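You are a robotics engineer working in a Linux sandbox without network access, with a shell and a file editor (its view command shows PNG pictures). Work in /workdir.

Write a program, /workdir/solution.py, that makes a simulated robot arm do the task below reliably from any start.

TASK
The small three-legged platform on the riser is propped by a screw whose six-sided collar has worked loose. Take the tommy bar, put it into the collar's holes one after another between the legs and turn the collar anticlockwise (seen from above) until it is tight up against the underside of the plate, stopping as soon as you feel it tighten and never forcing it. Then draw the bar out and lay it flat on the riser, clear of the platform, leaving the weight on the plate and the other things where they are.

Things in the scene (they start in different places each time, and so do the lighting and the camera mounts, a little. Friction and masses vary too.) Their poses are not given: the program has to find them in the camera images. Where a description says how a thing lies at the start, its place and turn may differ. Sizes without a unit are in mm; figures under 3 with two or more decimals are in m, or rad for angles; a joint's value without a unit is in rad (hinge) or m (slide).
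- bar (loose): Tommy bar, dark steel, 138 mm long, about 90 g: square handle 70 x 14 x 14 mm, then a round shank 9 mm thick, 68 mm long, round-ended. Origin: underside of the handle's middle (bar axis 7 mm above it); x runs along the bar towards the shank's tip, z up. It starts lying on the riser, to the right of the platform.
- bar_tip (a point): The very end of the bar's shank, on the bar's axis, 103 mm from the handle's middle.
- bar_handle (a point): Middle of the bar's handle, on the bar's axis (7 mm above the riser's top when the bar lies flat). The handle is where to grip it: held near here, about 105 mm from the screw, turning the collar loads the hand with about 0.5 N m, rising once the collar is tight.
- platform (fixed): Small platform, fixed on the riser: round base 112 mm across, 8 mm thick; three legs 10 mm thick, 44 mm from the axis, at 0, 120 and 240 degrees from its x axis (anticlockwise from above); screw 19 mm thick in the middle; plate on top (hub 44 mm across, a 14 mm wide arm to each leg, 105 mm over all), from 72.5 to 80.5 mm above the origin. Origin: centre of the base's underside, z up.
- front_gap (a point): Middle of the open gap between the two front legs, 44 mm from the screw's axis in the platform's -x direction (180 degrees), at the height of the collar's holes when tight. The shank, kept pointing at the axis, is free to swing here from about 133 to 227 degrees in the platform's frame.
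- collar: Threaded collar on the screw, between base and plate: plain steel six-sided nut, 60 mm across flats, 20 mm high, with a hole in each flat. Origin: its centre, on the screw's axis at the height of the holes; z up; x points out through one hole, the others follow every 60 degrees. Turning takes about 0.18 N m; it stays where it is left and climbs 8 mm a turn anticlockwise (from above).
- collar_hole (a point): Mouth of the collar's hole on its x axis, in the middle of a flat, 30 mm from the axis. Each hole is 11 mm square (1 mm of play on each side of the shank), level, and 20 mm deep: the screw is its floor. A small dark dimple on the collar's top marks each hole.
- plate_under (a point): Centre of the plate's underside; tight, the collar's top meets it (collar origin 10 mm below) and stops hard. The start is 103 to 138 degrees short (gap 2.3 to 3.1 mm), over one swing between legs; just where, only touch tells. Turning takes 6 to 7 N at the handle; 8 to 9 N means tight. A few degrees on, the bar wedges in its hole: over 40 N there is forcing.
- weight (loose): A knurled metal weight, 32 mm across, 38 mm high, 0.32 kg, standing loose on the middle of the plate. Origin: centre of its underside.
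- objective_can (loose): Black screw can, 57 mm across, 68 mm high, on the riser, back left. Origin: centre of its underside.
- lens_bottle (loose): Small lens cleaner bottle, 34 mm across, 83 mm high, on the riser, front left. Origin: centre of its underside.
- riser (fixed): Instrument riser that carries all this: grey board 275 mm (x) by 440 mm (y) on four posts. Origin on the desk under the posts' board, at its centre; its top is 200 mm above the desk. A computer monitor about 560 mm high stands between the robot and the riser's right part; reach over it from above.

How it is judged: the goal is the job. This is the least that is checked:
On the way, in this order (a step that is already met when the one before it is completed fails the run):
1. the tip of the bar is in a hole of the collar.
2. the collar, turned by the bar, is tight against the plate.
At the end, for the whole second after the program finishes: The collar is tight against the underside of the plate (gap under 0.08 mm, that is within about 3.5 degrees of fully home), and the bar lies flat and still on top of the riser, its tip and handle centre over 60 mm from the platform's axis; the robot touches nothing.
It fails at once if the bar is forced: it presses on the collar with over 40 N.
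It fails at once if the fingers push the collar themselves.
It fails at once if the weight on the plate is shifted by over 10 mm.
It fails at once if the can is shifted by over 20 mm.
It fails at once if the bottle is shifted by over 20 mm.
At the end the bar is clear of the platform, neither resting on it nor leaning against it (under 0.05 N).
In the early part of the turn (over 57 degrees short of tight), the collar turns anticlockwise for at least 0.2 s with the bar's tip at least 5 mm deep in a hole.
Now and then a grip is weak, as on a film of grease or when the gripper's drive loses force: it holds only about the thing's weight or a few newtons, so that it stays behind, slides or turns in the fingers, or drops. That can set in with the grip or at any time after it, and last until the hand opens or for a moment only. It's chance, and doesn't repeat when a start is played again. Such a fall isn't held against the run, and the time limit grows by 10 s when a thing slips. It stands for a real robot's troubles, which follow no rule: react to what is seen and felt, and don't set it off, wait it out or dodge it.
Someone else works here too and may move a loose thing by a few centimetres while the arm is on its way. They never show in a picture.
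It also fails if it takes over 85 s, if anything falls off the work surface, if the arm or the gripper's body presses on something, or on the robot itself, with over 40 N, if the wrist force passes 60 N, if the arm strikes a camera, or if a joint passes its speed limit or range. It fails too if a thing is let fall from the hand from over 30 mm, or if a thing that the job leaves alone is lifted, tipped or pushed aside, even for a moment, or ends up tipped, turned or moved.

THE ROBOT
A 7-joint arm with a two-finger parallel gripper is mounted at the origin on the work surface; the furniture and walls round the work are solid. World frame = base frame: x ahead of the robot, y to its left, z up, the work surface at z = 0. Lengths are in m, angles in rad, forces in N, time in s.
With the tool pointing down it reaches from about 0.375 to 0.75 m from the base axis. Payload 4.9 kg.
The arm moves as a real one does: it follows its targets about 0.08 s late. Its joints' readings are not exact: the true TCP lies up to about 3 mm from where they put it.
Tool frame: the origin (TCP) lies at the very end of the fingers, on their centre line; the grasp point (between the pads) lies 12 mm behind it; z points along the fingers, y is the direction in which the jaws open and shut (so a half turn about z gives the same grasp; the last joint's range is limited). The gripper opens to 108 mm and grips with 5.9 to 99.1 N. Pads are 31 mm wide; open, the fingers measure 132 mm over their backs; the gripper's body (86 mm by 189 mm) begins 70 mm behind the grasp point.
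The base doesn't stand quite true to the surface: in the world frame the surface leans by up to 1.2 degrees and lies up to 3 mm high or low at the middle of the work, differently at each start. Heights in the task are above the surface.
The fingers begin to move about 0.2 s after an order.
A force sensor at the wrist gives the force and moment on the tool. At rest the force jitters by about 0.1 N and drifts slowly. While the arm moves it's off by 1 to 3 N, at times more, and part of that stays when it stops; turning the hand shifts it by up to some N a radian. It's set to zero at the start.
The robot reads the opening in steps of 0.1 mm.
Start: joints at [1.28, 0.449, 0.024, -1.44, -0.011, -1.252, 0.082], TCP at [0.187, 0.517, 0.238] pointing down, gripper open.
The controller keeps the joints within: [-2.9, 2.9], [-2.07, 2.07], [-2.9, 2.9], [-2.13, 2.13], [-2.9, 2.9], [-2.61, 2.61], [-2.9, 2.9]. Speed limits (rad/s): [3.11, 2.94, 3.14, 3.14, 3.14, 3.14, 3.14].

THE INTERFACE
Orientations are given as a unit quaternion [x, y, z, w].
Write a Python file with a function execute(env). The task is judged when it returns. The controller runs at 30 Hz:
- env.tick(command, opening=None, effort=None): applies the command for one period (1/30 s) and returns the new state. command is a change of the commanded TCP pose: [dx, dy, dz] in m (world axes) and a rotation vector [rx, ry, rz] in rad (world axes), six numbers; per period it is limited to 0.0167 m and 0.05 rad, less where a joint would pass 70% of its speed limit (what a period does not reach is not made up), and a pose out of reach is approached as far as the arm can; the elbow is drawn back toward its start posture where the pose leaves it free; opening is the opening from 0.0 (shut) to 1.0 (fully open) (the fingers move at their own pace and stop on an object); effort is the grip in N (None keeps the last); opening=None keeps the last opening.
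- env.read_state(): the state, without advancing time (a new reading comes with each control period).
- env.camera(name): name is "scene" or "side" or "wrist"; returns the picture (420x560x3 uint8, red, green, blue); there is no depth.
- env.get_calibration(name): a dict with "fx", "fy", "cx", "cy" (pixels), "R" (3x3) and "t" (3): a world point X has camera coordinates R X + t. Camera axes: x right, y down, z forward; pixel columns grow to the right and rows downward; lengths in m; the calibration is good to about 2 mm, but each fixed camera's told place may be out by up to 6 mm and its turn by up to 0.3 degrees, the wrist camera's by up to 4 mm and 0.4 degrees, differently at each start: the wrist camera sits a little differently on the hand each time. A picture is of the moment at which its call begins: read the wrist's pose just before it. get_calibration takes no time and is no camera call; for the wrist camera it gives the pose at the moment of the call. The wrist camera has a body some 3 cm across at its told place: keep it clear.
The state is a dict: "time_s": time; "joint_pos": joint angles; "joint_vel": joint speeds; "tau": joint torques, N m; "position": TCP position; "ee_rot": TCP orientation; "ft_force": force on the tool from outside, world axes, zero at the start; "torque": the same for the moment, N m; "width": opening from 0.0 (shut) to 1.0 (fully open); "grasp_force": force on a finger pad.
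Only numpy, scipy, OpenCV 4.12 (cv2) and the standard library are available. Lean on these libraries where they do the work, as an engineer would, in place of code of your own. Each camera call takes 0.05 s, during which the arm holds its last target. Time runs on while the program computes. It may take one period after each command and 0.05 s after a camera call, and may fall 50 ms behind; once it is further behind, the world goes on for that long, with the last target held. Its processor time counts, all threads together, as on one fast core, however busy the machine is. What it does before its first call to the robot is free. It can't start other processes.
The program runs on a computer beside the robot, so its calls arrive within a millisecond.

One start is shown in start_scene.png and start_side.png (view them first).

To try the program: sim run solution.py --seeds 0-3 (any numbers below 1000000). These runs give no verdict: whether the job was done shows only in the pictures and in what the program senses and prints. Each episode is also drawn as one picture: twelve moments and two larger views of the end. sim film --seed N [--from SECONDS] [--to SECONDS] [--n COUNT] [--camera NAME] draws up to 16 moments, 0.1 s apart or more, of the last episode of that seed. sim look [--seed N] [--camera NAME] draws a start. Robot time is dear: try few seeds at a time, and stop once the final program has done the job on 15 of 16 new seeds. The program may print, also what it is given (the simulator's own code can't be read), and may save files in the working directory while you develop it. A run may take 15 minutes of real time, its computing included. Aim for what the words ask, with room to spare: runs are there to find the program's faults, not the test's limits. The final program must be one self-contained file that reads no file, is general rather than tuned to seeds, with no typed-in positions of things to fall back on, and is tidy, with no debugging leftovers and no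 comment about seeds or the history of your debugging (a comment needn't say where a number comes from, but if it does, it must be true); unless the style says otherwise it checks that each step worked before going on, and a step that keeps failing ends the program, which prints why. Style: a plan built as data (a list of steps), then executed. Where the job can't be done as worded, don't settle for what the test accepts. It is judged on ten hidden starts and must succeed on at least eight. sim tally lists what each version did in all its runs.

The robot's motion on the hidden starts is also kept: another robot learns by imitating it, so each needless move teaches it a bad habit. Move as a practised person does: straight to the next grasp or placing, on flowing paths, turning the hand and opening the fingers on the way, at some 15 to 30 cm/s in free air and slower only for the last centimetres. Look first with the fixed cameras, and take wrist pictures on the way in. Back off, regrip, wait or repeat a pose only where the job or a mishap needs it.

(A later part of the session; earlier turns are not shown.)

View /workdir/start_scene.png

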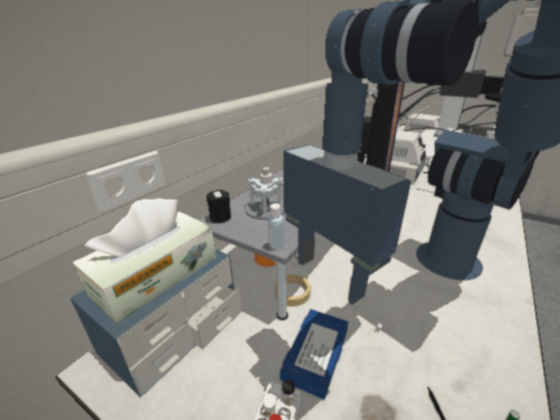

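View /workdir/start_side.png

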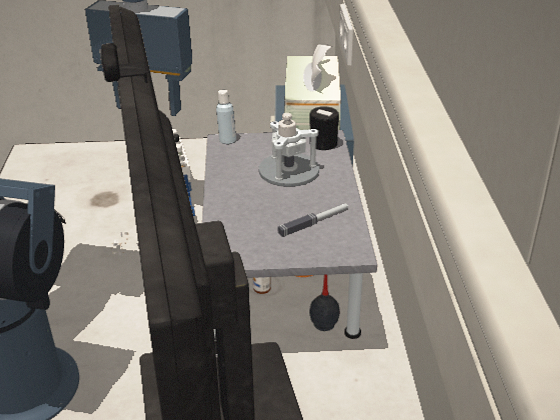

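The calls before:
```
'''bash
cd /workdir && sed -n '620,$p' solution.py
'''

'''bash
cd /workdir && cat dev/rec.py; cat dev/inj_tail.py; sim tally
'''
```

```text


# ---------------------------------------------------------------- the arm

TURN_LENGTH = 0.12  # m of path that one radian of hand rotation counts as
ACCELERATION = 0.7
GLANCE_INTERVAL = 0.33


def to_vector(pose):
    return np.r_[pose[:3, 3], TURN_LENGTH * cv2.Rodrigues(pose[:3, :3])[0].ravel()]


def to_pose(vector):
    return rigid(vector[:3], vector[3:] / TURN_LENGTH)


def hand_pose(state):
    pose = rigid(state["position"])
    pose[:3, :3] = Rotation.from_quat(state["ee_rot"]).as_matrix() @ FLIP
    return pose


class Arm:
    """Keeps the commanded hand pose and moves it along smooth paths."""

    def __init__(self, env):
        self.env = env
        self.state = env.read_state()
        self.target = self.hand
        self.speed = 0.0
        self.order = {}
        self.zero = np.zeros(6)
        self.recent = deque([self.state], maxlen=8)

    @property
    def time(self):
        return self.state["time_s"]

    @property
    def hand(self):
        return hand_pose(self.state)

    @property
    def twist(self):
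        """Speed and rate of turn in the hand's own axes."""
        if len(self.recent) < 2:
            return np.zeros(6)
        before = self.recent[-2]
        move = inv(hand_pose(before)) @ self.hand
        return np.r_[move[:3, 3], cv2.Rodrigues(move[:3, :3])[0].ravel()] / (self.time - before["time_s"])

    @property
    def opening(self):
        return self.state["width"] * FULL_OPENING

    @property
    def wrench(self):
        """Force and moment in world axes since the last tare."""
        return np.r_[self.state["ft_force"], self.state["torque"]] - self.zero

    @property
    def lasting_force(self):
        """The size of the force, leaving out knocks of a single period."""
        return min(np.linalg.norm(state["ft_force"] - self.zero[:3]) for state in list(self.recent)[-2:])

    def tare(self, share=1.0):
        self.zero = self.zero + share * self.wrench

    def fingers(self, opening, effort=None):
        """The order goes out with the next step."""
        self.order = {"opening": opening / FULL_OPENING, "effort": effort}

    def step(self, pose):
        shift = (pose - self.target)[:3, 3]
        turn = cv2.Rodrigues(pose[:3, :3] @ self.target[:3, :3].T)[0].ravel()
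        # Stay under the controller's limits, as what it cuts off is lost.
        length, angle = np.linalg.norm(shift), np.linalg.norm(turn)
        share = 1 / max(1, length / 0.016, angle / 0.048, (length / 0.36 + angle) / 0.066)
        target = rigid(self.target[:3, 3] + share * shift, share * turn)
        target[:3, :3] = target[:3, :3] @ self.target[:3, :3]
        self.state = self.env.tick(share * np.r_[shift, turn], **self.order)
        self.target, self.order = target, {}
        self.recent.append(self.state)

    def hold(self, seconds, until=lambda: False):
        """Stay put; True if the condition came about in time."""
        self.speed, end = 0.0, self.time + seconds
        while self.time < end - PERIOD / 2:
            self.step(self.target)
            if until():
                return True
        return False

    def halt(self):
        """Stop where the hand is, which trails its target."""
        self.speed = 0.0
        self.step(self.hand)

    def travel(self, route, speed, blend, end_speed=0.0, look=None, feel=lambda: None, braking=6.5):
        """Flow through the poses that route() gives, rounding the corners over blend.

        The route is asked for afresh every period, so it follows what look() learns on the way.
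        look() ends the move early by returning True, which is then returned. Near the end the
        speed is braking times the way left.
        """
        start, way, last_look, owed = to_vector(self.target), 0.0, self.time, 0.0
        while True:
            points = np.array([start] + [to_vector(pose) for pose in route()])
            knots = np.r_[0, np.cumsum(np.linalg.norm(np.diff(points, axis=0), axis=1) + 1e-9)]

            def at(s):
                window = s + np.linspace(-1, 1, 15) * max(min(blend, s, knots[-1] - s), 0)
                return np.array([np.interp(window, knots, column).mean() for column in points.T])

            left = max(knots[-1] - way, 0.0)
            astray = to_vector(self.target) - at(way)
            if left < 1e-5 and np.linalg.norm(astray) < 0.15 * MM:
                return False
            # The target stands still during a picture: make up for it just before and after.
            glance = look is not None and self.time - last_look > GLANCE_INTERVAL
            ahead = CAMERA_TIME / 2 * glance
            dt, owed = PERIOD + owed + ahead, ahead
            self.speed = min(speed, self.speed + ACCELERATION * dt,
                             np.sqrt(end_speed ** 2 + 1.4 * ACCELERATION * left),
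                             max(end_speed, 0.012) + braking * left)
            way = min(way + self.speed * dt, knots[-1])
            self.step(to_pose(at(way) + 0.7 * astray))
            feel()
            if glance:
                last_look = self.time
                if look():
                    return True


# ---------------------------------------------------------------- the job

GRIP_FORCE, LIGHT_GRIP = 60.0, 8.0
APPROACH_OPENING = 44 * MM
FINGERTIP_GAP = 1.5 * MM  # over the riser
GRIP_DEPTH = 10 * MM  # of the fingertips under the bar's axis, where there is room
GRIP_PLACES = np.arange(10, -13, -2) * MM  # along the handle; the first is near the balance point
CRUISE_HEIGHT, HOVER_HEIGHT, CARRY_HEIGHT = 150 * MM, 85 * MM, 30 * MM
FREE_SPEED = 0.23

# Angles of the bar in the platform's frame.
FIRST_ENTRY, SWING_END, FURTHEST_SWING = 139 * DEG, 222 * DEG, 224.5 * DEG
PLAY_ANGLE = HOLE_PLAY / COLLAR_FLAT
# Distances of the bar's tip from the screw's axis.
SEAT_RADIUS, ENTRY_RADIUS, SWING_RADIUS = 13 * MM, 35 * MM, 38.5 * MM
BOTTLE_MARGIN = 6 * MM

SLIDE_SPEED = 0.035
BRISK_TURN, CAREFUL_TURN = 35 * DEG, 16 * DEG  # per second
EARLIEST_TIGHT, LATEST_TIGHT = 97 * DEG, 150 * DEG
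TIGHT_FORCE, TIGHT_RISE, JAM_FORCE, BUMP_FORCE = 8.4, 1.2, 12.0, 10.0
SENSOR_HEIGHT = 0.22  # of the force sensor over the held bar
ARM_FLEX = 3 * MM  # the arm gives this much under the turning load
GIVE = np.array([2.0, 1.2]) * MM  # per N and second, sideways and up
BAND_SHIFT = 1.3  # pixels; more means the bar has moved in the fingers

# A level bar in the riser frame: where its tip is round the screw, and its heading.
Station = namedtuple("Station", "angle radius height yaw")


def radial(angle, radius, height):
    return Station(angle, radius, height, angle - np.pi)


def beyond(value, threshold):
    return np.sign(value) * np.maximum(np.abs(value) - threshold, 0)


def lying(x, y, yaw):
    """Placement of a bar that lies on the riser, perhaps with its shank up on the base."""
    along = np.arange(HANDLE_END, BAR_TIP - SHANK_RADIUS, 2 * MM)
    over_base = along[np.hypot(x + along * np.cos(yaw), y + along * np.sin(yaw)) < BASE_RADIUS]
    lift = BASE_TOP + SHANK_RADIUS - HANDLE_HALF
    pitch = lift / (over_base[0] + HANDLE_END) if len(over_base) else 0.0
    return np.array([x, y, HANDLE_HALF + HANDLE_END * pitch, yaw, pitch])


def resting_pitches(neck, hole_height):
    """How a loose bar with its neck there can be tilted: end on the riser, or hanging in a hole."""
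    end_down = np.arcsin(np.clip((neck[2] - HANDLE_HALF) / (NECK[0] + HANDLE_END), 0, 1))
    on_sill = np.arctan2(hole_height - HOLE_PLAY - neck[2], np.hypot(*neck[:2]) - COLLAR_FLAT)
    pitches = [end_down] + [on_sill] * int(0 < on_sill < end_down)
    return [pitch for pitch in pitches if pitch < 32 * DEG]


def nearest_to_screw(bar):
    """The point of a bar's axis, seen from above, that is nearest the screw; in the riser frame."""
    axis = apply(bar, on_bar(-35, 103, 24)) * [1, 1, 0]
    return axis[np.linalg.norm(axis, axis=1).argmin()]


class Scene:
    """What the cameras have shown so far."""

    def __init__(self, env, arm):
        """Take the rough layout from the side camera."""
        self.env, self.arm = env, arm
        picture, world = Picture(env, "side"), np.eye(4)
        in_reach = np.array([0.5, 0, RISER_TOP]), (0.2, 0.45)
        riser = search(picture, world, riser_cues, *in_reach, 6 * MM)
        platform = search(picture, world, platform_cues, riser.place, RISER_HALF - 45 * MM, 5 * MM,
                          fan(0, 40, 20))
        front_left = riser.place + np.r_[RISER_HALF * [-0.5, 0.5], 0]
        bottle = search(picture, world, bottle_cues, front_left, RISER_HALF / 2 + 10 * MM, 3 * MM)
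        right, left = riser.place[1] - RISER_HALF[1], platform.place[1] - BASE_RADIUS
        right_part = np.array([riser.place[0], (right + left) / 2, RISER_TOP + HANDLE_HALF])
        bar = search(picture, world, bar_cues, right_part, (RISER_HALF[0], abs(left - right) / 2),
                     6 * MM, fan(0, 90, 15))
        for name, match in dict(riser=riser, platform=platform, bottle=bottle, bar=bar).items():
            if match.score < 0.3:
                raise Fault(f"the side camera does not show the {name}")

        self.track = Tracker(inv(arm.hand) @ camera_pose(env.get_calibration("wrist")), platform.place)
        self.track.reset(Tracker.BAR, np.r_[bar.place - platform.place, bar.yaw, 0], 10 * MM)
        self.bottle = bottle.place
        self.bottle_places = level_grid(bottle.place, 48 * MM, 1.5 * MM).reshape(-1, 3)
        self.bottle_scores = rate(picture, world, bottle_cues, self.bottle_places)
        self.plate_found = self.collar_found = self.bar_found = False
        self.bar_flat = True
        self.bands = None  # where the held bar's front bands showed just after gripping
        self.finger_fits = int(bool(self.fit(self.glance(), "fingers")))

    @property
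    def bar(self):
        return self.track.x[Tracker.BAR]

    @property
    def platform_yaw(self):
        return self.track.x[Tracker.YAW]

    @property
    def collar_angle(self):
        return self.track.x[Tracker.COLLAR]

    @property
    def turned(self):
        return self.track.turned(self.collar_angle)

    @property
    def hole_height(self):
        return self.track.hole_height(self.collar_angle)

    @property
    def riser(self):
        return self.track.riser()

    def bar_is_clear(self):
        """Whether the loose bar lies flat on the riser, away from the platform."""
        gap = np.linalg.norm(nearest_to_screw(placed(*self.bar))) - BASE_RADIUS - HANDLE_HALF
        return self.bar_found and self.bar_flat and gap > 3 * MM

    def glance(self):
        picture = Picture(self.env, "wrist")
        self.track.begin(picture, self.arm.twist)
        return picture

    def fit(self, picture, name):
        return self.track.update(picture, name, self.arm.opening)

    def try_guess(self, picture, name, part, guess, sigma):
        """Start tracking a thing afresh from a guess, and keep that only if it fits."""
        track = self.track
        before = track.x.copy(), track.P.copy()
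        track.reset(part, guess, sigma)
        if self.fit(picture, name):
            return True
        track.x, track.P = before
        return False

    def in_view(self, picture, points, lowest_row):
        pixels = picture.project(points, inv(picture.pose) @ self.riser)
        return ((pixels > 8) & (pixels < [picture.grey.shape[1] - 8, lowest_row])).all()

    def see_plate(self, picture):
        fits = self.fit(picture, "plate") if self.plate_found else False
        if fits is False and self.plate_found:
            self.track.loosen(Tracker.ORIGIN, [2 * MM, 2 * MM, 0.3 * MM])
            fits = self.fit(picture, "plate")
        rim = ring(LEG_CIRCLE, PLATE_TOP, np.arange(6) * HOLE_STEP)
        if fits is False and self.in_view(picture, rim, 300):
            found = find_plate(picture, self.riser)
            if found is not None:
                self.track.move_platform(*found)
                fits = self.fit(picture, "plate")
        self.plate_found |= bool(fits)
        return fits

    def see_collar(self, picture):
        """Follow the collar; when it is not as expected, seek its dimples round the whole turn."""
        if self.collar_found and self.fit(picture, "collar") is not False:
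            return
        angles = fan(self.collar_angle, 29.25, 1.5)
        dimples = ring(DIMPLE_CIRCLE, self.hole_height + COLLAR_HALF_HEIGHT,
                       angles[:, None] + np.arange(6) * HOLE_STEP).reshape(-1, 3)
        to_plate = placed(0, 0, 0, -self.platform_yaw)
        eye = (to_plate @ inv(self.riser) @ picture.pose)[:3, 3]
        shown = ~hidden_by_platform(apply(to_plate, dimples), eye)
        scores = np.maximum(rate(picture, self.riser, dimple_cues, dimples), 0) * shown
        best = angles[(scores ** 2).reshape(-1, 6).sum(1).argmax()]
        self.collar_found |= self.try_guess(picture, "collar", Tracker.COLLAR, best, 1.5 * DEG)

    def see_platform(self, picture):
        if self.see_plate(picture):
            self.see_collar(picture)

    def see_bottle(self, picture):
        """Pool the views: shadows and clutter mislead each in a different place."""
        foot = apply(inv(self.riser), self.bottle) * [1, 1, 0]
        if self.in_view(picture, [foot, foot + UP * BOTTLE_TOP], 260):
            places = apply(inv(self.riser), self.bottle_places) * [1, 1, 0]
            self.bottle_scores += rate(picture, self.riser, bottle_cues, places)
            self.bottle = self.bottle_places[self.bottle_scores.argmax()]

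    def try_lying(self, picture, neck, yaw):
        guess = lying(*(neck - ring(NECK[0], 0, yaw))[:2], yaw)
        sigma = [1.5 * MM, 1.5 * MM, 0.2 * MM + 15 * MM * guess[4], 1.5 * DEG, 0.05 * DEG + guess[4] / 6]
        self.bar_found, self.bar_flat = self.try_guess(picture, "bar", Tracker.BAR, guess, sigma), True

    def see_lying_bar(self, picture):
        """Follow the bar on the riser, and search for it when it is not where it was."""
        if self.bar_found and self.fit(picture, "bar") is not False:
            return
        self.bar_found = False
        x, y, _, yaw, _ = self.bar
        expected = placed(*lying(x, y, yaw))
        if self.in_view(picture, apply(expected, on_bar(20, 70, 2)), 300):
            match = find_neck(picture, self.riser, apply(expected, NECK), yaw, 60 * MM, 30)
            if match.score > 0.3:
                self.try_lying(picture, match.place, match.yaw)

    def see_loose_bar(self, picture, other, reach, turn_deg):
        """Find a bar that may lean on the platform or hang in it; a second view tells how high."""
        self.bar_found = False
        centre = np.r_[apply(placed(*self.bar), NECK)[:2], 25 * MM]
        match = find_neck(picture, self.riser, centre, self.bar[3], reach, turn_deg)
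        if match.score < 0.25:
            return
        eye, options = (inv(self.riser) @ picture.pose)[:3, 3], []
        for z in np.arange(HANDLE_HALF, self.hole_height, MM):
            # It is the bands' top that was seen, so the neck lies under that line of sight.
< truncated lines 346-518 >
...(self, lead=0.0, yield_sideways=True):
        """One period with the bar at self.angle and self.radius, giving way to loads across it."""
        across = beyond(self.load()[1:], [0.4, 1.2]) * [yield_sideways, 1]
        self.give = np.clip(self.give + GIVE * PERIOD * across, -7 * MM, 7 * MM)
        station = radial(self.angle, self.radius, self.scene.hole_height + self.give[1])
        self.arm.step(self.hand_for(station, self.give[0] - lead))
        self.feel_held()
        return self.load()

    # ---- steps

    def survey(self):
        self.scene = Scene(self.env, self.arm)

    def reach(self):
        """Past the platform's front, to see it, and down round the handle."""
        arm, scene, start = self.arm, self.scene, placement(self.arm.target)
        fly_by = not scene.plate_found
        hover = min(HOVER_HEIGHT, 0.8 * (start[2] - self.grasp_pose()[2, 3]))
        speed = FREE_SPEED / 2 if fly_by and self.reaches else FREE_SPEED  # sharper pictures on a retry
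        self.reaches += 1
        arm.fingers(APPROACH_OPENING)
        arm.tare()

        def route():
            grasp = self.grasp_pose()
            if not fly_by:
                return [raised(grasp, hover), grasp]
            yaw = placement(grasp)[3]
            over = scene.riser[:3, 3] + ring(-75 * MM, CRUISE_HEIGHT, 0.7 * yaw)
            climb = start[:2] + 0.25 * (over[:2] - start[:2])
            return [placed(*climb, over[2], start[3] + 0.4 * (yaw - start[3])), placed(*over, yaw),
                    raised(grasp, HOVER_HEIGHT), grasp]

        def look():
            before = self.grasp_pose()
            scene.look_on_the_way_in()
            grasp = self.grasp_pose()
            if np.linalg.norm((arm.target - grasp)[:3, 3]) < 45 * MM:
                if not scene.plate_found:
                    raise Fault("the wrist camera has not shown the platform")
                if not scene.bar_found or np.linalg.norm((grasp - before)[:3, 3]) > 10 * MM:
                    raise Fault("the bar is not where it was")

        arm.travel(route, speed, 60 * MM, look=look, feel=self.feel_bump)

    def grip(self):
        arm, scene = self.arm, self.scene
        arm.fingers(0.0, GRIP_FORCE)
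        arm.hold(1.0, lambda: arm.state["grasp_force"] > 0.9 * GRIP_FORCE or arm.opening < HANDLE_HALF)
        if abs(arm.opening - 2 * HANDLE_HALF) > 1.5 * MM:
            raise Fault("the fingers have not closed on the handle")
        if arm.state["grasp_force"] < 0.9 * GRIP_FORCE:
            raise Slip("the grip is weak")
        self.grip_width = arm.opening
        picture = scene.glance()
        scene.track.take_bar(picture.hand)
        if scene.bar_flat:
            scene.fit(picture, "bar")
            scene.note_bands(picture)
        if self.home is None:
            self.note_home()

    def note_home(self):
        """The bar goes back where it was, shifted if need be to lie well clear of the platform."""
        riser, (along, _, depth, _, _) = self.scene.riser, self.scene.bar
        x, y, _, yaw, _ = placement(inv(riser) @ self.arm.target)
        nearest = nearest_to_screw(placed(x, y, 0, yaw) @ rigid([along, 0, 0]))
        shift = unit(nearest) * max(BASE_RADIUS + 18 * MM - np.linalg.norm(nearest), 0)
        self.home = riser @ rigid(shift) @ placed(x, y, HANDLE_HALF, yaw)

    def bring_to_hole(self):
        """From the riser round the leg, or from the last hole round the collar's corner."""
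        arm, scene = self.arm, self.scene
        arm.tare()
        for _ in range(4):
            now, known, planned_at = self.station(), scene.collar_found, scene.collar_angle
            if known:
                self.choose_hole()

            def route():
                level = scene.hole_height
                hole = self.hole_angle if known else scene.platform_yaw + 200 * DEG
                entry = radial(hole, ENTRY_RADIUS if known else 42 * MM, level)
                side = np.clip(now.angle - hole, -7 * DEG, 7 * DEG)
                if now.radius < SWING_RADIUS + 3 * MM and now.height > level - 5 * MM:
                    out = now._replace(radius=SWING_RADIUS, angle=now.angle - side, yaw=now.yaw - side)
                    return self.arc_through([now, out, radial(hole + side, SWING_RADIUS, level), entry])
                out = now._replace(radius=max(now.radius, 48 * MM), height=max(now.height, CARRY_HEIGHT))
                near = radial(hole + side, 43 * MM, level)
                return self.arc_through([now, out, *self.round_the_leg(near, out)[::-1], near, entry])

            def look():
                """True when the plan has to be made again."""
                scene.look_at_held_bar()
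                return scene.collar_found and not (known and abs(scene.collar_angle - planned_at) < 3 * DEG)

            if not (arm.travel(route, FREE_SPEED, 12 * MM, 0.025, look, self.feel_while_carrying)
                    or look()) and known:
                self.angle, self.radius, self.give = self.hole_angle, ENTRY_RADIUS, np.zeros(2)
                return
        raise Fault("the wrist camera does not show the collar's holes")

    def enter_hole(self):
        """Slide in; if the round tip meets the hole's rim, let the rim steer it."""
        arm, deadline, push = self.arm, self.arm.time + 3.0, 0.0
        while self.radius > SEAT_RADIUS:
            if self.radius > COLLAR_FLAT + 2 * MM:
                arm.tare(0.6)
            speed = min(SLIDE_SPEED, 0.012 + 5 * (self.radius - SEAT_RADIUS))
            self.radius -= speed * PERIOD * np.clip(1.4 - push / 4, -0.4, 1)
            push = self.step_at_collar()[0]
            self.feel_grip()
            self.feel_bump(2 * BUMP_FORCE)
            if arm.time > deadline:
                raise Fault("the bar does not go into the hole")
        self.scene.look_at_held_bar()

    def turn(self):
        """Swing anticlockwise until the leg is near or the load rises over its steady level."""
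        scene, track = self.scene, self.scene.track
        first, collar = self.angle, scene.collar_angle
        if track.first_angle is None:
            track.first_angle = collar
        # Go far enough for the next hole to be clear of the bottle.
        end = np.clip(self.lowest_entry(BOTTLE_MARGIN) + HOLE_STEP + PLAY_ANGLE + DEG,
                      scene.platform_yaw + SWING_END, scene.platform_yaw + FURTHEST_SWING)
        pace, lead, force, steady = 0.0, 0.0, 0.0, []
        try:
            while self.angle < end and not self.tight:
                early = scene.turned < EARLIEST_TIGHT
                limit = max(TIGHT_FORCE, self.turning_force + TIGHT_RISE)
                wanted = np.interp(scene.turned, [EARLIEST_TIGHT - 8 * DEG, EARLIEST_TIGHT],
                                   [BRISK_TURN, CAREFUL_TURN])
                if not early:
                    wanted *= np.interp(force, [limit - TIGHT_RISE, limit], [1, 0.4])
                pace = min(wanted, pace + 120 * DEG * PERIOD, 6 * DEG + 6 * (end - self.angle))
                self.angle += pace * PERIOD
                # Leading by the arm's flex keeps the bar pointing at the screw, so it does not wedge.
                lead = min(lead + ARM_FLEX * PERIOD / 0.3, ARM_FLEX)
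                track.x[Tracker.COLLAR] = collar + max(self.angle - first - PLAY_ANGLE, 0)
                force = (force + 2 * self.step_at_collar(lead, False)[1]) / 3
                self.feel_grip()
                sound = not any(self.grip_faults())
                if sound and self.angle > first + 14 * DEG:
                    if force < 2.0 and not steady:
                        track.x[Tracker.COLLAR] = collar
                        raise Fault("the bar swings without turning the collar")
                    steady.append(force)
                    if early:
                        self.turning_force = np.median(steady)
                if force > JAM_FORCE and (early or not sound):
                    raise Fault("the bar has jammed")
                if scene.turned > LATEST_TIGHT:
                    raise Fault("the collar has not tightened where it should")
                self.tight = sound and not early and force > limit
        finally:
            track.loosen(Tracker.COLLAR, 3 * DEG)
            track.loosen(Tracker.ORIGIN, [MM, MM, 0.2 * MM])
            scene.collar_found = False
            self.ease_off(lead)

    def ease_off(self, lead):
        """Take the load off the bar and centre it in its hole."""
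        for i in range(1, 30):
            force = self.step_at_collar(lead * max(1 - i / 5, 0), False)[1]
            if i > 5 and force < 1.5:
                return
            self.angle -= GIVE[0] * PERIOD * max(force, 0) / COLLAR_FLAT

    def draw_out(self):
        scene, speed, checked = self.scene, 0.0, False
        while self.radius < ENTRY_RADIUS:
            speed = min(speed + 0.3 * PERIOD, 1.4 * SLIDE_SPEED)
            self.radius += speed * PERIOD
            self.step_at_collar()
            self.feel_bump(2 * BUMP_FORCE)
            if not checked and self.radius > COLLAR_FLAT:
                checked = True
                scene.look_at_held_bar()
        self.arm.speed = speed
        if self.tight and scene.turned < EARLIEST_TIGHT:
            self.tight = False
            raise Fault("it felt tight, but the collar has not turned far enough")

    def lay_down(self, slipped=False):
        """Take the bar home. One that has slipped or touches early settles in a light grip."""
        arm, scene = self.arm, self.scene
        arm.tare()
        down = self.home @ rigid(-UP * min(scene.bar[2] - 0.4 * MM, HANDLE_HALF - FINGERTIP_GAP))
        route = self.way_home() + [down]

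        def feel():
            self.feel_held()
            self.feel_bump(2 * BUMP_FORCE)
            left = np.linalg.norm((arm.target - down)[:3, 3])
            if left < CARRY_HEIGHT and (arm.wrench[2] > 4.0 or slipped and left < 15 * MM):
                arm.fingers(0.0, LIGHT_GRIP)

        arm.travel(lambda: route, FREE_SPEED, 12 * MM, look=None if slipped else scene.look_at_held_bar,
                   feel=feel, braking=2.5 if slipped else 4)
        self.open_hand()

    def open_hand(self):
        arm, scene = self.arm, self.scene
        arm.fingers(APPROACH_OPENING)
        if not arm.hold(1.5, lambda: arm.opening > 24 * MM):
            raise Fault("the fingers do not open")
        if scene.track.held:
            scene.track.leave_bar(arm.hand)
            scene.bar_found = False

    def rise_to(self, height):
        arm = self.arm
        up = raised(arm.target, max(height - (inv(self.scene.riser) @ arm.target)[2, 3], 0))
        arm.travel(lambda: [up], FREE_SPEED, 0)

    def leave(self):
        self.rise_to(HOVER_HEIGHT)
        self.scene.see_lying_bar(self.scene.glance())
        if not self.scene.bar_is_clear():
            raise Fault("the bar does not lie clear of the platform")

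    def set_down(self):
        """Put a badly held bar back on the riser, unless it stays behind in its hole."""
        arm, scene = self.arm, self.scene
        arm.halt()
        if not self.holding():
            return
        scene.follow_slide()
        now = self.station()
        if now.radius < ENTRY_RADIUS - MM and now.height > CARRY_HEIGHT:
            furthest = ENTRY_RADIUS + BAR_TIP - np.hypot(*(inv(scene.riser) @ arm.target)[:2, 3])
            back = arm.target @ rigid([-min(ENTRY_RADIUS + MM - now.radius, max(furthest, 0)), 0, 0])
            arm.travel(lambda: [back], SLIDE_SPEED, 0, SLIDE_SPEED / 2, feel=self.feel_held)
            scene.follow_slide()
            if self.station().radius < COLLAR_FLAT - 2 * MM:
                return
        scene.bar[4] = 0.0  # keep the hand upright, however the bar is tilted in it
        self.lay_down(slipped=True)

    def find_bar(self):
        """Find the bar again: between the fingers, or else from above."""
        arm, scene = self.arm, self.scene
        arm.halt()
        self.open_hand()
        arm.hold(0.15)
        close = scene.glance()
        scene.see_platform(close)
        if (inv(scene.riser) @ arm.target)[2, 3] < 2 * HANDLE_HALF:
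            scene.bar_found = False
            scene.see_lying_bar(close)
            _, aside, _, turn, _ = placement(inv(arm.target) @ self.grasp_pose())
            if scene.bar_is_clear() and abs(aside) < 8 * MM and abs(turn) < 10 * DEG:
                return
        for height, reach, turn_deg in ((110 * MM, 70 * MM, 40), (200 * MM, 150 * MM, 90)):
            self.rise_to(height)
            picture = scene.glance()
            scene.see_platform(picture)
            scene.see_loose_bar(picture, close, reach, turn_deg)
            if scene.bar_found:
                return
            close = picture
        raise Fault("the bar is nowhere to be seen")


# ---------------------------------------------------------------- the plan
# A step is followed by the one that `then` names, or else by the next in the list.

Step = namedtuple("Step", "name action on_fault then", defaults=(lambda job: None,))

PLAN = [
    Step("survey", Job.survey, on_fault="survey"),
    Step("reach for the bar", Job.reach, on_fault="find the bar"),
    Step("grip the bar", Job.grip, on_fault="find the bar",
         then=lambda job: ("set the bar down" if not job.scene.bar_flat
                           else "lay the bar down" if job.tight else None)),
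    Step("bring it to a hole", Job.bring_to_hole, on_fault="set the bar down"),
    Step("enter the hole", Job.enter_hole, on_fault="set the bar down"),
    Step("turn the collar", Job.turn, on_fault="set the bar down"),
    Step("draw the bar out", Job.draw_out, on_fault="set the bar down",
         then=lambda job: None if job.tight else "bring it to a hole"),
    Step("lay the bar down", Job.lay_down, on_fault="set the bar down"),
    Step("leave", Job.leave, on_fault="find the bar", then=lambda job: "done"),
    # Only after a mishap:
    Step("set the bar down", Job.set_down, on_fault="find the bar"),
    Step("find the bar", Job.find_bar, on_fault="find the bar",
         then=lambda job: "leave" if job.tight and job.scene.bar_is_clear() else "reach for the bar"),
]
TRIES = {Fault: 3, Slip: 5}  # for each step


def execute(env):
    job, failures = Job(env), Counter()
    names = [step.name for step in PLAN] + ["done"]
    index = 0
    while names[index] != "done":
        step = PLAN[index]
        try:
            step.action(job)
            index = names.index(step.then(job) or names[index + 1])
        except Fault as fault:
            print(f"{job.arm.time:.1f} s, {step.name}: {fault}")
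            failures[step.name, type(fault)] += 1
            if failures[step.name, type(fault)] == TRIES[type(fault)]:
                print(f"Giving up: '{step.name}' keeps failing.")
                return
            index = names.index(step.on_fault)
    print(f"Done: the collar tightened after {job.scene.turned / DEG:.0f} degrees; the bar lies on the riser.")
```

```text
# development wrapper: runs solution.py and records what it senses
import numpy as np,pickle,types,traceback,time
S=types.ModuleType('S');exec(compile(open('/workdir/solution.py').read(),'solution.py','exec'),S.__dict__)
np.set_printoptions(precision=2,suppress=True,linewidth=200)
INJECT=None
class Env:
    def __init__(s,e): s.e=e;s.log=[];s.pics=[];s.step='';s.t0=0;s.job=None;s.n={}
    def read_state(s): return s.e.read_state()
    def get_calibration(s,n): s.c=s.e.get_calibration(n);return s.c
    def camera(s,n):
        im=s.e.camera(n);s.pics.append((s.e.read_state()['time_s'],s.step,n,s.c,im));return im
    def tick(s,c,**k):
        if INJECT: k=INJECT(s,k)
        st=s.e.tick(c,**k);j=s.job
        s.log.append((s.step,st,np.array(c),j.load() if j else np.zeros(3),(j.angle,j.radius,*j.give) if j else (0,0,0,0),j.arm.target if j else None));return st
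def execute(env):
    e=Env(env);e.key=key=int(abs(env.get_calibration('side')['t'][0])*1e7);ev=[];out=[]
    def wrap(st):
        def f(job):
            e.job=job;e.step=st.name;e.t0=job.arm.time;e.n[st.name]=e.n.get(st.name,0)+1;n0=len(e.log)
            try: st.action(job)
            finally:
                L=np.array([l[3] for l in e.log[n0:]]) if len(e.log)>n0 else np.zeros((1,3));w=st.name.split()[0];x=''
                if w=='reach': x='plat %s yaw %.0f bottle %s bar %s'%((job.scene.track.x[6:9]*1e3).round(),job.scene.platform_yaw/S.DEG,(job.scene.bottle[:2]*1e3).round(),(job.scene.bar*[1e3,1e3,1e3,57.3,57.3]).round(1))
                if w=='grip': x=str((job.scene.bar*[1e3,1e3,1e3,57.3,57.3]).round(1))
                if w=='bring': x='hole %.0f room %.0f'%((job.hole_angle-job.scene.platform_yaw)/S.DEG,job.bottle_room(job.hole_angle)*1e3)
                if w in('enter','draw'): x='max %s give %s'%(abs(L).max(0).round(1),(job.give*1e3).round(1))
                if w=='draw': x+=' collar-bar %.1f found %s'%((job.hole_angle-job.angle)/S.DEG,job.scene.collar_found)
                if w=='turn': x='med %.1f max %s turned %.0f'%(np.median(L[:,1]),abs(L).max(0).round(1),job.scene.track.turned(job.scene.collar_angle)/S.DEG)+(' TIGHT' if job.tight else '')
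                if w=='find': x='flat %s %s'%(job.scene.bar_flat,(job.scene.bar*[1e3,1e3,1e3,57.3,57.3]).round(1))
                if w in('lay','set'): x='maxF %s'%abs(L).max(0).round(1)
                if VERBOSE: print('%5.1f %-6s %s'%(job.arm.time,w,x))
        return st._replace(action=f)
    P0=list(S.PLAN);S.PLAN[:]=[wrap(s) for s in P0]
    U,B=S.Tracker.update,S.Scene.band_offsets;bands=[]
    def upd(t,p,name,o):
        r=U(t,p,name,o);ev.append((len(e.pics)-1,name,r,t.x.copy()));return r
    def bo(j,p):
        r=B(j,p);bands.append(np.median(r));return r
    S.Tracker.update,S.Scene.band_offsets=upd,bo
    try: S.execute(e)
    except Exception as x: print(traceback.format_exc()[-900:])
    finally:
        S.PLAN[:]=P0;S.Tracker.update,S.Scene.band_offsets=U,B
        b=np.array(bands);print('key',key,'lag %.1f'%(e.job.scene.track.x[18]*1e3),'bands max %.2f'%(abs(b).max() if len(b) else 0),'misfits',[(i,n) for i,n,r,_ in ev if r is False])
        pickle.dump((e.log,e.pics,ev,bands),open(f'/workdir/dev/r_{key}.pkl','wb'))
VERBOSE=True

# (step, occurrence, seconds into it, kind)
def INJECT(s,k):
    step,n,dt,kind=CASES[s.key];t=s.log[-1][1]['time_s'] if s.log else 0
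    if not hasattr(s,'fired') and s.step.startswith(step) and s.n[s.step]==n and t-s.t0>=dt: s.fired=t;s.over=False;print('      inject',kind,round(t,2))
    if hasattr(s,'fired') and not s.over:
        if k.get('opening',0)>.2: s.over=True;return k
        if kind=='drop':
            if t-s.fired<.4: return dict(opening=19/108)
            s.over=True;return dict(opening=0.)
        if kind=='weak': return dict(k,effort=5.9)
    return k
version 1, dev/p0.py: 1 runs, on seeds 0; peak wrist force 0 N, highest fall 0 mm, largest shift of a thing to be left alone 0 mm
version 2, dev/p1.py: 1 runs, on seeds 0; peak wrist force 2 N, highest fall 0 mm, largest shift of a thing to be left alone 0 mm
version 3, dev/p0.py: 24 runs, on seeds 0-23; peak wrist force 0 N, highest fall 0 mm, largest shift of a thing to be left alone 0 mm
version 4, dev/x.py: 1 runs, on seeds 0; peak wrist force 14 N, highest fall 0 mm, largest shift of a thing to be left alone 0 mm
version 5, dev/rec.py: 14 runs, on seeds 0-13; peak wrist force 28 N, highest fall 22 mm, largest shift of a thing to be left alone 6 mm
version 6, dev/inj.py: 4 runs, on seeds 0-1,7,11; peak wrist force 10 N, highest fall 26 mm, largest shift of a thing to be left alone 0 mm
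The program as it stands hasn't run.
```

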